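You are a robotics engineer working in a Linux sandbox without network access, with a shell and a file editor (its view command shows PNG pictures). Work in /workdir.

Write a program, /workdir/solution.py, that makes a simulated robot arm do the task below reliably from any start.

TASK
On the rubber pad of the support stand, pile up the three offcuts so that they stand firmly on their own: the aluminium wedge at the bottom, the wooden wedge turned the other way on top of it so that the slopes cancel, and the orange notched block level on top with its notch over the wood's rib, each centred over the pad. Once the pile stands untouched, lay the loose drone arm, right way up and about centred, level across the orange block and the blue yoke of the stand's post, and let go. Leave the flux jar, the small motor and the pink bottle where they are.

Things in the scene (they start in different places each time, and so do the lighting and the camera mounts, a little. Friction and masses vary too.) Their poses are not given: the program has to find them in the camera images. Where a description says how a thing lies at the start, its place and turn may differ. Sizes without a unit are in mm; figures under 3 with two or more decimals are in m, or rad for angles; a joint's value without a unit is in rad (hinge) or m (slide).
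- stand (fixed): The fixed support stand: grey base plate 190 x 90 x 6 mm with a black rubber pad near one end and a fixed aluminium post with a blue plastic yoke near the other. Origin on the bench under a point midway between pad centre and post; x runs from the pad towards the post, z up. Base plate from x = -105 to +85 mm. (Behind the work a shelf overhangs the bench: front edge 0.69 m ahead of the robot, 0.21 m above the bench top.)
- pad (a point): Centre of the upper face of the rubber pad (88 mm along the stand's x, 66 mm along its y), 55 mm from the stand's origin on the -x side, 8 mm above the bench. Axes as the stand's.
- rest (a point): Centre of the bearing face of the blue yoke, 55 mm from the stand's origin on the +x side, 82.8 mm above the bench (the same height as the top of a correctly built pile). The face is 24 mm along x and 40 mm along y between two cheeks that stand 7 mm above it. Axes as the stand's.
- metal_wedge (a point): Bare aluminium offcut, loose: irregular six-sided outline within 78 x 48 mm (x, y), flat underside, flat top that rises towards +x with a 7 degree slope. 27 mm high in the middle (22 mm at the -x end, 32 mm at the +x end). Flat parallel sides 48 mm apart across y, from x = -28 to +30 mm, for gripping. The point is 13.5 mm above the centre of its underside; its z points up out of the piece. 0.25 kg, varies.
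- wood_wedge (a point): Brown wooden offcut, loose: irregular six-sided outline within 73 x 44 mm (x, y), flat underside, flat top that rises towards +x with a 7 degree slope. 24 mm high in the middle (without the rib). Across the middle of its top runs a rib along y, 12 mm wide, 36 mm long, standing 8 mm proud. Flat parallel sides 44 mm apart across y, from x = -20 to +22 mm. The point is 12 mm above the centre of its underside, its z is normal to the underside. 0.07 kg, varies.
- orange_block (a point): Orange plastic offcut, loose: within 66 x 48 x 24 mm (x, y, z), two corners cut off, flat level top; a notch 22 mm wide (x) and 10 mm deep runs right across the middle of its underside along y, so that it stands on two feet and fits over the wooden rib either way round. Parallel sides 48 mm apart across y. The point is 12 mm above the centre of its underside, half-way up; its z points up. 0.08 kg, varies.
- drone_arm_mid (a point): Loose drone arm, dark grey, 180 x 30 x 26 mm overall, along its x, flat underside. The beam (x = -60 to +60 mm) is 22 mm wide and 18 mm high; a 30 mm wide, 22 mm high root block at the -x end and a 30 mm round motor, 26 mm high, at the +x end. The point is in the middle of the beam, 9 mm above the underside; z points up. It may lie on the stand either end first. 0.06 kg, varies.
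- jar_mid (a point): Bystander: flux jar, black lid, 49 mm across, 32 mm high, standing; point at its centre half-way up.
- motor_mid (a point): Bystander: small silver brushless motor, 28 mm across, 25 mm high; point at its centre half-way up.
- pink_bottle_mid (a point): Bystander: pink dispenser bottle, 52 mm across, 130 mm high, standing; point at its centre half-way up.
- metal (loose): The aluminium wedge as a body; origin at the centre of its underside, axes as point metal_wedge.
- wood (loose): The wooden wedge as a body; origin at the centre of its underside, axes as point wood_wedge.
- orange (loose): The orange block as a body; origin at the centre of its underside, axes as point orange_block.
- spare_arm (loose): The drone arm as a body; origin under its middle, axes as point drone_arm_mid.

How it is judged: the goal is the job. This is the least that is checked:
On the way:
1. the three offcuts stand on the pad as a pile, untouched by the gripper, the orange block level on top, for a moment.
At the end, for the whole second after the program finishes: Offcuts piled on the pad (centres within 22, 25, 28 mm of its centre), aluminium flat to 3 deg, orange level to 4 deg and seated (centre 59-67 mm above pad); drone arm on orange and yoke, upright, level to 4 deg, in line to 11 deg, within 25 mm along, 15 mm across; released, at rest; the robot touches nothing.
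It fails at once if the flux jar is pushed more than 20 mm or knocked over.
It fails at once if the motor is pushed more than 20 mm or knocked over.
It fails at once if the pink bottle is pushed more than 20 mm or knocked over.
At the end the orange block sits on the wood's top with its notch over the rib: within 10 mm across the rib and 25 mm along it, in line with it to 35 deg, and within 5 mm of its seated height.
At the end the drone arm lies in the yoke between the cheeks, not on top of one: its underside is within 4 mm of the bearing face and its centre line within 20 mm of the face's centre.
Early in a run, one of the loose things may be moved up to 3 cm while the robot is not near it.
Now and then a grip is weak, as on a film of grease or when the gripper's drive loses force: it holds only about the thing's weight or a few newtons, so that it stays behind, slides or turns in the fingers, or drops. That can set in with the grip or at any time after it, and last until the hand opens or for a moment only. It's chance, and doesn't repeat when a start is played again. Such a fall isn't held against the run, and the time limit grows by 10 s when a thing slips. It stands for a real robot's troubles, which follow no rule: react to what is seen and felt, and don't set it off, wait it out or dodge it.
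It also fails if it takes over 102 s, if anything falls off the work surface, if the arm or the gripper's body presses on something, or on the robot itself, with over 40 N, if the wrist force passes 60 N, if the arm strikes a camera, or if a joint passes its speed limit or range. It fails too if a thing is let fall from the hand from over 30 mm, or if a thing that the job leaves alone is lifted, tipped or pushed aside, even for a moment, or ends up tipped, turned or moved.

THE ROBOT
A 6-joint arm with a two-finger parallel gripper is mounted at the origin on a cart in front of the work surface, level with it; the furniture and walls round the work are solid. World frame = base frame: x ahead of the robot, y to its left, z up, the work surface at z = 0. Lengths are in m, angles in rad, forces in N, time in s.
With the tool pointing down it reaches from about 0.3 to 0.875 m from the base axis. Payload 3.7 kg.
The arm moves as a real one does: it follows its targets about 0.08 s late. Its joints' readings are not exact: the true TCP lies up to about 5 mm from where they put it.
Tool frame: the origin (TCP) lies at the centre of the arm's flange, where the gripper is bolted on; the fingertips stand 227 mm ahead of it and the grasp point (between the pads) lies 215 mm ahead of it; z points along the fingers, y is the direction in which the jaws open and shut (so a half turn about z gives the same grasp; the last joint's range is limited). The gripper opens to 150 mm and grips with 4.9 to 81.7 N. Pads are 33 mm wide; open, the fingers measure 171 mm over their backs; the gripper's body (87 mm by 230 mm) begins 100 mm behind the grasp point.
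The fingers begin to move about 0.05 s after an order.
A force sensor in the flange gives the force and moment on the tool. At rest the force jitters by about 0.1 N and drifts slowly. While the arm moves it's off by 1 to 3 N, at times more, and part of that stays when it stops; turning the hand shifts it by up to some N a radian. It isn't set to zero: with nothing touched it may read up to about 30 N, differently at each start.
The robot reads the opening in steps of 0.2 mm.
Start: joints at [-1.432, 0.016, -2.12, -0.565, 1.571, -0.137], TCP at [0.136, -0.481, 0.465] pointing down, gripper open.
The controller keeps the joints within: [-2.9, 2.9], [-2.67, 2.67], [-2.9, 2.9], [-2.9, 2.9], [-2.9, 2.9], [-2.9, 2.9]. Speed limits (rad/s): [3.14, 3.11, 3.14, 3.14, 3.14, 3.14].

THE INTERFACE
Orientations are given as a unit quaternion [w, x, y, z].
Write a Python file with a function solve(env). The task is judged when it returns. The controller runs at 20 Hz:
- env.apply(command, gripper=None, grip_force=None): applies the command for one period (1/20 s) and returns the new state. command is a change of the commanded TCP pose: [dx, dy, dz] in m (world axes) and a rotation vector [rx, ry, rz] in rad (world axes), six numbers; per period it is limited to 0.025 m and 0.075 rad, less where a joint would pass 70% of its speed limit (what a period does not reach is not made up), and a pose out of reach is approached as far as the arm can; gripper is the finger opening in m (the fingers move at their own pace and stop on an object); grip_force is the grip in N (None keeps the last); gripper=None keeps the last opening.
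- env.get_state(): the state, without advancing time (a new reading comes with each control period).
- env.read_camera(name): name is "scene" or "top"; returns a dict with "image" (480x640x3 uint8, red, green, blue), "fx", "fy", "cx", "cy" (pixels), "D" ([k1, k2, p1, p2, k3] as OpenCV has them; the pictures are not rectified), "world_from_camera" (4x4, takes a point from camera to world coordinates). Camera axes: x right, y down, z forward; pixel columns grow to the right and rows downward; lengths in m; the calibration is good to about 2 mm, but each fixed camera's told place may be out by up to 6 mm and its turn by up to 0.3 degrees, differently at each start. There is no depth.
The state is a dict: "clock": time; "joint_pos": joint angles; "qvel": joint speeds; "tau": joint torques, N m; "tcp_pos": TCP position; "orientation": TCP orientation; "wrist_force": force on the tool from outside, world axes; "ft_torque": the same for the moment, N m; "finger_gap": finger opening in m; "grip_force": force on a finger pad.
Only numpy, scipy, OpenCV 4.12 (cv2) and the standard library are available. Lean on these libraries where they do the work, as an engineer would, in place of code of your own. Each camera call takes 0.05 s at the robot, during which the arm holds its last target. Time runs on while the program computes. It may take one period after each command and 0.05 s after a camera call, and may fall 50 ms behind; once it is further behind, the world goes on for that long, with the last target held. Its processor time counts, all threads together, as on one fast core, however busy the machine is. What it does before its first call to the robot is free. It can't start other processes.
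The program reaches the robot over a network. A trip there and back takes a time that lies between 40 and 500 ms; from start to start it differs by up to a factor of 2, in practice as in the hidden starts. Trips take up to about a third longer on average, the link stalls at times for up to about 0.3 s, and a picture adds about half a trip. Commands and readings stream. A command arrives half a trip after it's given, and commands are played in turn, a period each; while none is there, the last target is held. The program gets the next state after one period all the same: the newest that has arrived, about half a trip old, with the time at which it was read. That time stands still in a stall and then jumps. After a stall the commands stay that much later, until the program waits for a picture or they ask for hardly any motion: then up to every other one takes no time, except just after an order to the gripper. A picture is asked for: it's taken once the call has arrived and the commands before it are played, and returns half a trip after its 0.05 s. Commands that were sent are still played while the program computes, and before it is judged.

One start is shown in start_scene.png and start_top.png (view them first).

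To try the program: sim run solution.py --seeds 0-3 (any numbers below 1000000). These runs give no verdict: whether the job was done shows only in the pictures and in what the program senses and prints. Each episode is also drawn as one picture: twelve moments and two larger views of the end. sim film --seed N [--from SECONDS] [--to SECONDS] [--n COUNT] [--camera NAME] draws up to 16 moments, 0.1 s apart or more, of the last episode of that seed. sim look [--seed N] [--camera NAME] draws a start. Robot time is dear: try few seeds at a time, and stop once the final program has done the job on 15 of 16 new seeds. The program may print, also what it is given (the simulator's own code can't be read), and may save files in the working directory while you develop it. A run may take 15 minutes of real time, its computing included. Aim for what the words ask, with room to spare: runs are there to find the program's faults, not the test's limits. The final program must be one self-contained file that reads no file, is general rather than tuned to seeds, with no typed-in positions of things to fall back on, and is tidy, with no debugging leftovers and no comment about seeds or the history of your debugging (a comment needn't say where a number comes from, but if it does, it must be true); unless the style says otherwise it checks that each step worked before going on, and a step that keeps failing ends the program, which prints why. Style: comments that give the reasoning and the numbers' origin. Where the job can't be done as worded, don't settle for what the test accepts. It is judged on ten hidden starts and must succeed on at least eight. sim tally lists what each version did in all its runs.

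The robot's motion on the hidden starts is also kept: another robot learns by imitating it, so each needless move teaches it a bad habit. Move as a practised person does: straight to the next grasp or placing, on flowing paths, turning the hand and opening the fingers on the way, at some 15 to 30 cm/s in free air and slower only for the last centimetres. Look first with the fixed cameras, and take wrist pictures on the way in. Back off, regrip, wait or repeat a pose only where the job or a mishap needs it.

View /workdir/start_scene.png

View /workdir/start_top.png

```bash
cd /workdir; ls -la; sim --help; sim run --help; sim look --help; sim film --help; nproc; python3 -c "import scipy,cv2,numpy;print(scipy.__version__,cv2.__version__,numpy.__version__)"
```

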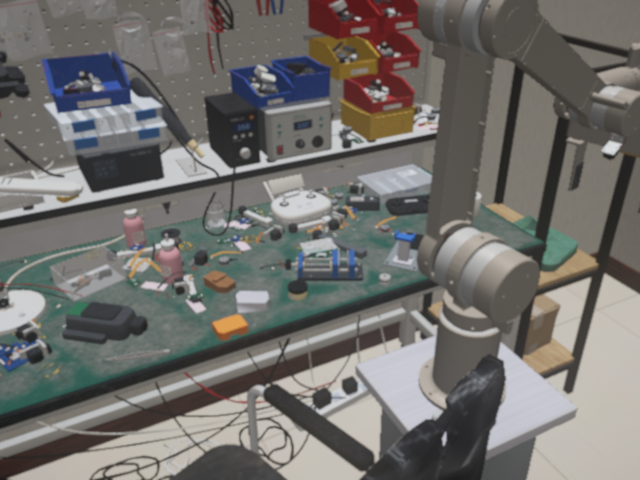

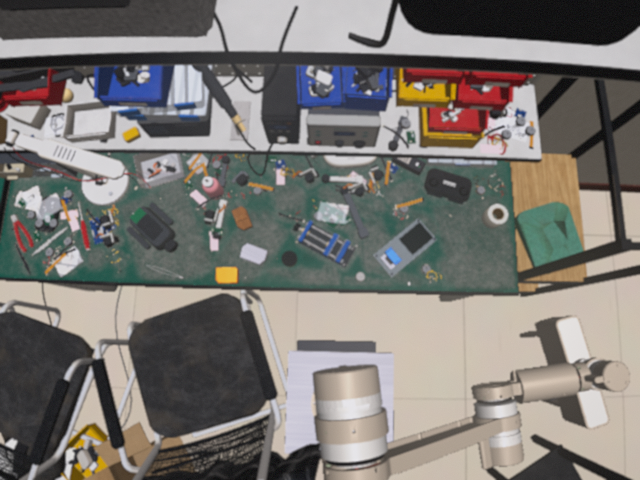

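```text
total 844
drwxr-xr-x  3 agent agent   4096 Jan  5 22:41 .
drwxr-xr-x 23 root  root    4096 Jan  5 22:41 ..
drwxr-xr-x  2 agent agent   4096 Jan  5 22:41 pics
-rw-r--r--  1 agent agent 390947 Jan  1  1970 start_scene.png
-rw-r--r--  1 agent agent 457769 Jan  1  1970 start_top.png
usage: sim [-h] {run,look,film,tally} ...

positional arguments:
  {run,look,film,tally}

options:
  -h, --help            show this help message and exit
usage: sim run [-h] [--seeds SEEDS] [--film] program

positional arguments:
  program

options:
  -h, --help     show this help message and exit
  --seeds SEEDS
  --film
usage: sim look [-h] [--seed SEED] [--camera CAMERA]

options:
  -h, --help       show this help message and exit
  --seed SEED
  --camera CAMERA
usage: sim film [-h] [--seed SEED] [--from START] [--to STOP] [--n N]
                [--camera CAMERA]

options:
  -h, --help       show this help message and exit
  --seed SEED
  --from START
  --to STOP
  --n N
  --camera CAMERA
4
1.16.1 4.12.0 2.3.5
```

```bash
cd /workdir; mkdir -p data; cat > grab.py <<'E'
import numpy as np, pickle, time, os
def solve(env):
    s=env.get_state(); print(s)
    d={'state':s}
    for n in ('top','scene'):
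        d[n]=[env.read_camera(n) for _ in range(3)]
        print(env.get_state()['clock'])
        print({k:v for k,v in d[n][0].items() if k!='image'})
    k=len([f for f in os.listdir('data') if f.startswith('g')])
    pickle.dump(d,open('data/g%d_%d.pkl'%(k,os.getpid()),'wb'))
E
time sim run grab.py --seeds 0; ls data pics; time sim look --seed 1;  sim look --seed 1 --camera top; ls pics
```

```text
seed 0: ran (2.65 s)
  peaks (forces smoothed over 0.04 s; joint_speed as a share of its limit): {'wrist_N': 0.04, 'joint_speed': 0.0}
  printed:
    {'clock': 0.0, 'joint_pos': array([-1.43180127,  0.01618041, -2.11963802, -0.5642709 ,  1.5708028 ,
           -0.13680315]), 'qvel': array([ 0.0008319 , -0.00302424, -0.00272509, -0.00128483, -0.00159604,
           -0.00069041]), 'tau': array([ 2.29638553e-02, -2.09862808e+01,  1.82964500e+01, -4.80205419e+00,
           -1.30818714e-02,  1.09569116e-02]), 'tcp_pos': array([ 0.13617687, -0.48108419,  0.46517521]), 'orientation': array([-2.67590801e-04,  7.97594785e-01, -6.03193516e-01, -2.63594752e-04]), 'wrist_force': array([ 2.50162114,  4.16335793, -6.93249471]), 'ft_torque': array([ 0.14426583, -0.02044702,  0.04123321]), 'grip_force': 0.0, 'finger_gap': 0.149919}
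    0.6167
    {'fx': 445.0099353674043, 'fy': 445.0099353674043, 'cx': 326.01393245817917, 'cy': 236.96423727838965, 'D': array([-0.1023987,  0.       ,  0.       ,  0.       ,  0.       ]), 'world_from_camera': array([[-4.10898356e-03, -9.76067446e-01,  2.17429199e-01,
             2.28898561e-01],
           [-9.99990959e-01,  3.77268651e-03, -1.96178768e-03,
             6.70459284e-02],
           [ 1.09454489e-03, -2.17435294e-01, -9.76074124e-01,
             1.36104865e+00],
           [ 0.00000000e+00,  0.00000000e+00,  0.00000000e+00,
             1.00000000e+00]])}
    1.2917
    {'fx': 604.833423592559, 'fy': 604.833423592559, 'cx': 328.8327818431056, 'cy': 237.65479674815467, 'D': array([0.04224941, 0.        , 0.        , 0.        , 0.        ]), 'world_from_camera': array([[-0.48754812, -0.43445199,  0.75732972, -0.66991584],
           [-0.87273067,  0.26759648, -0.4083299 ,  0.65228384],
           [-0.02525903, -0.86002534, -0.50962574,  0.84588628],
           [ 0.        ,  0.        ,  0.        ,  1.        ]])}
1 run
data:
g0_877.pkl

pics:
picture: /workdir/pics/look_1.png
picture: /workdir/pics/look_2.png
look_1.png
look_2.png

real	0m7.611s
user	0m0.032s
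sys	0m0.000s

real	0m2.540s
user	0m0.028s
sys	0m0.000s
```

```bash
cd /workdir; cat > grab.py <<'E'
import numpy as np, pickle, time, os
def solve(env):
    s=env.get_state()
    d={'state':s}
    for n in ('top','scene'):
        d[n]=[env.read_camera(n) for _ in range(2)]
    f='data/t%.6f.pkl'%d['top'][0]['world_from_camera'][0,3]
    print(f, env.get_state()['clock'], s['tcp_pos'],d['top'][0]['fx'],d['top'][0]['world_from_camera'][:3,3],d['scene'][0]['world_from_camera'][:3,3])
    pickle.dump(d,open(f,'wb'))
E
mv data/g0* data/s0.pkl; sim run grab.py --seeds 1-11 | tee log; i=1; for f in $(grep -o 'data/t[0-9.]*pkl' log); do mv $f data/s$i.pkl; i=$((i+1)); done; ls data pics; sim tally
```

View /workdir/pics/look_1.png

```text
seed 1: ran (2.16 s)
  peaks (forces smoothed over 0.04 s; joint_speed as a share of its limit): {'wrist_N': 0.04, 'joint_speed': 0.0}
  printed:
    data/t0.228675.pkl 0.8 [ 0.13617762 -0.48108384  0.46517378] 445.0099353674043 [0.22867479 0.05635533 1.3565649 ] [-0.65374474  0.67066867  0.84855543]
seed 2: ran (2.14 s)
  peaks (forces smoothed over 0.04 s; joint_speed as a share of its limit): {'wrist_N': 0.04, 'joint_speed': 0.0}
  printed:
    data/t0.214947.pkl 0.7917 [ 0.13617856 -0.48108373  0.46517394] 445.0099353674043 [0.21494671 0.04883077 1.38543387] [-0.6745808   0.65198387  0.85447845]
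seed 3: ran (2.33 s)
  peaks (forces smoothed over 0.04 s; joint_speed as a share of its limit): {'wrist_N': 0.04, 'joint_speed': 0.0}
  printed:
    data/t0.230197.pkl 0.975 [ 0.13617797 -0.48108352  0.46517336] 445.0099353674043 [0.23019702 0.04840465 1.38035077] [-0.66502781  0.66366     0.85874245]
seed 4: ran (2.05 s)
  peaks (forces smoothed over 0.04 s; joint_speed as a share of its limit): {'wrist_N': 0.04, 'joint_speed': 0.0}
  printed:
    data/t0.230559.pkl 0.7 [ 0.13617781 -0.48108381  0.4651735 ] 445.0099353674043 [0.23055913 0.05555322 1.35309141] [-0.65906403  0.67512229  0.86995797]
seed 5: ran (2.35 s)
  peaks (forces smoothed over 0.04 s; joint_speed as a share of its limit): {'wrist_N': 0.04, 'joint_speed': 0.0}
  printed:
    data/t0.203947.pkl 0.975 [ 0.13617795 -0.48108354  0.46517488] 445.0099353674043 [0.20394734 0.05511886 1.38449072] [-0.66490491  0.68031583  0.84837299]
seed 6: ran (2.4 s)
  peaks (forces smoothed over 0.04 s; joint_speed as a share of its limit): {'wrist_N': 0.04, 'joint_speed': 0.0}
  printed:
    data/t0.211837.pkl 0.95 [ 0.13617665 -0.48108374  0.46517462] 445.0099353674043 [0.21183664 0.03719076 1.38170535] [-0.65232352  0.68080439  0.87193113]
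seed 7: ran (2.33 s)
  peaks (forces smoothed over 0.04 s; joint_speed as a share of its limit): {'wrist_N': 0.04, 'joint_speed': 0.0}
  printed:
    data/t0.229398.pkl 0.975 [ 0.1361771  -0.48108405  0.46517398] 445.0099353674043 [0.22939754 0.06658339 1.35216287] [-0.68311238  0.65890017  0.84418685]
seed 8: ran (2.42 s)
  peaks (forces smoothed over 0.04 s; joint_speed as a share of its limit): {'wrist_N': 0.04, 'joint_speed': 0.0}
  printed:
    data/t0.204192.pkl 1.0333 [ 0.13617761 -0.48108294  0.46517247] 445.0099353674043 [0.20419188 0.0618451  1.37560789] [-0.68511087  0.66936895  0.8669011 ]
seed 9: ran (2.02 s)
  peaks (forces smoothed over 0.04 s; joint_speed as a share of its limit): {'wrist_N': 0.04, 'joint_speed': 0.0}
  printed:
    data/t0.200775.pkl 0.675 [ 0.13617845 -0.48108355  0.46517523] 445.0099353674043 [0.20077522 0.05019432 1.38272252] [-0.6727572   0.68413549  0.84588643]
seed 10: ran (2.49 s)
  peaks (forces smoothed over 0.04 s; joint_speed as a share of its limit): {'wrist_N': 0.04, 'joint_speed': 0.0}
  printed:
    data/t0.217896.pkl 1.1167 [ 0.13617767 -0.48108406  0.46517255] 445.0099353674043 [0.21789578 0.05102341 1.38693019] [-0.68308024  0.67343884  0.84476512]
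seed 11: ran (2.03 s)
  peaks (forces smoothed over 0.04 s; joint_speed as a share of its limit): {'wrist_N': 0.04, 'joint_speed': 0.0}
  printed:
    data/t0.206202.pkl 0.6917 [ 0.13617849 -0.48108316  0.46517361] 445.0099353674043 [0.20620198 0.05326873 1.35449579] [-0.6826125   0.67602229  0.86680489]
11 run
data:
s0.pkl
s1.pkl
s10.pkl
s11.pkl
s2.pkl
s3.pkl
s4.pkl
s5.pkl
s6.pkl
s7.pkl
s8.pkl
s9.pkl

pics:
look_1.png
look_2.png
version 1, grab.py: 1 runs, on seeds 0; peak wrist force 0 N, highest fall 0 mm, largest shift of a thing to be left alone 0 mm
version 2, grab.py: 11 runs, on seeds 1-11; peak wrist force 0 N, highest fall 0 mm, largest shift of a thing to be left alone 0 mm
The program as it stands hasn't run.
```

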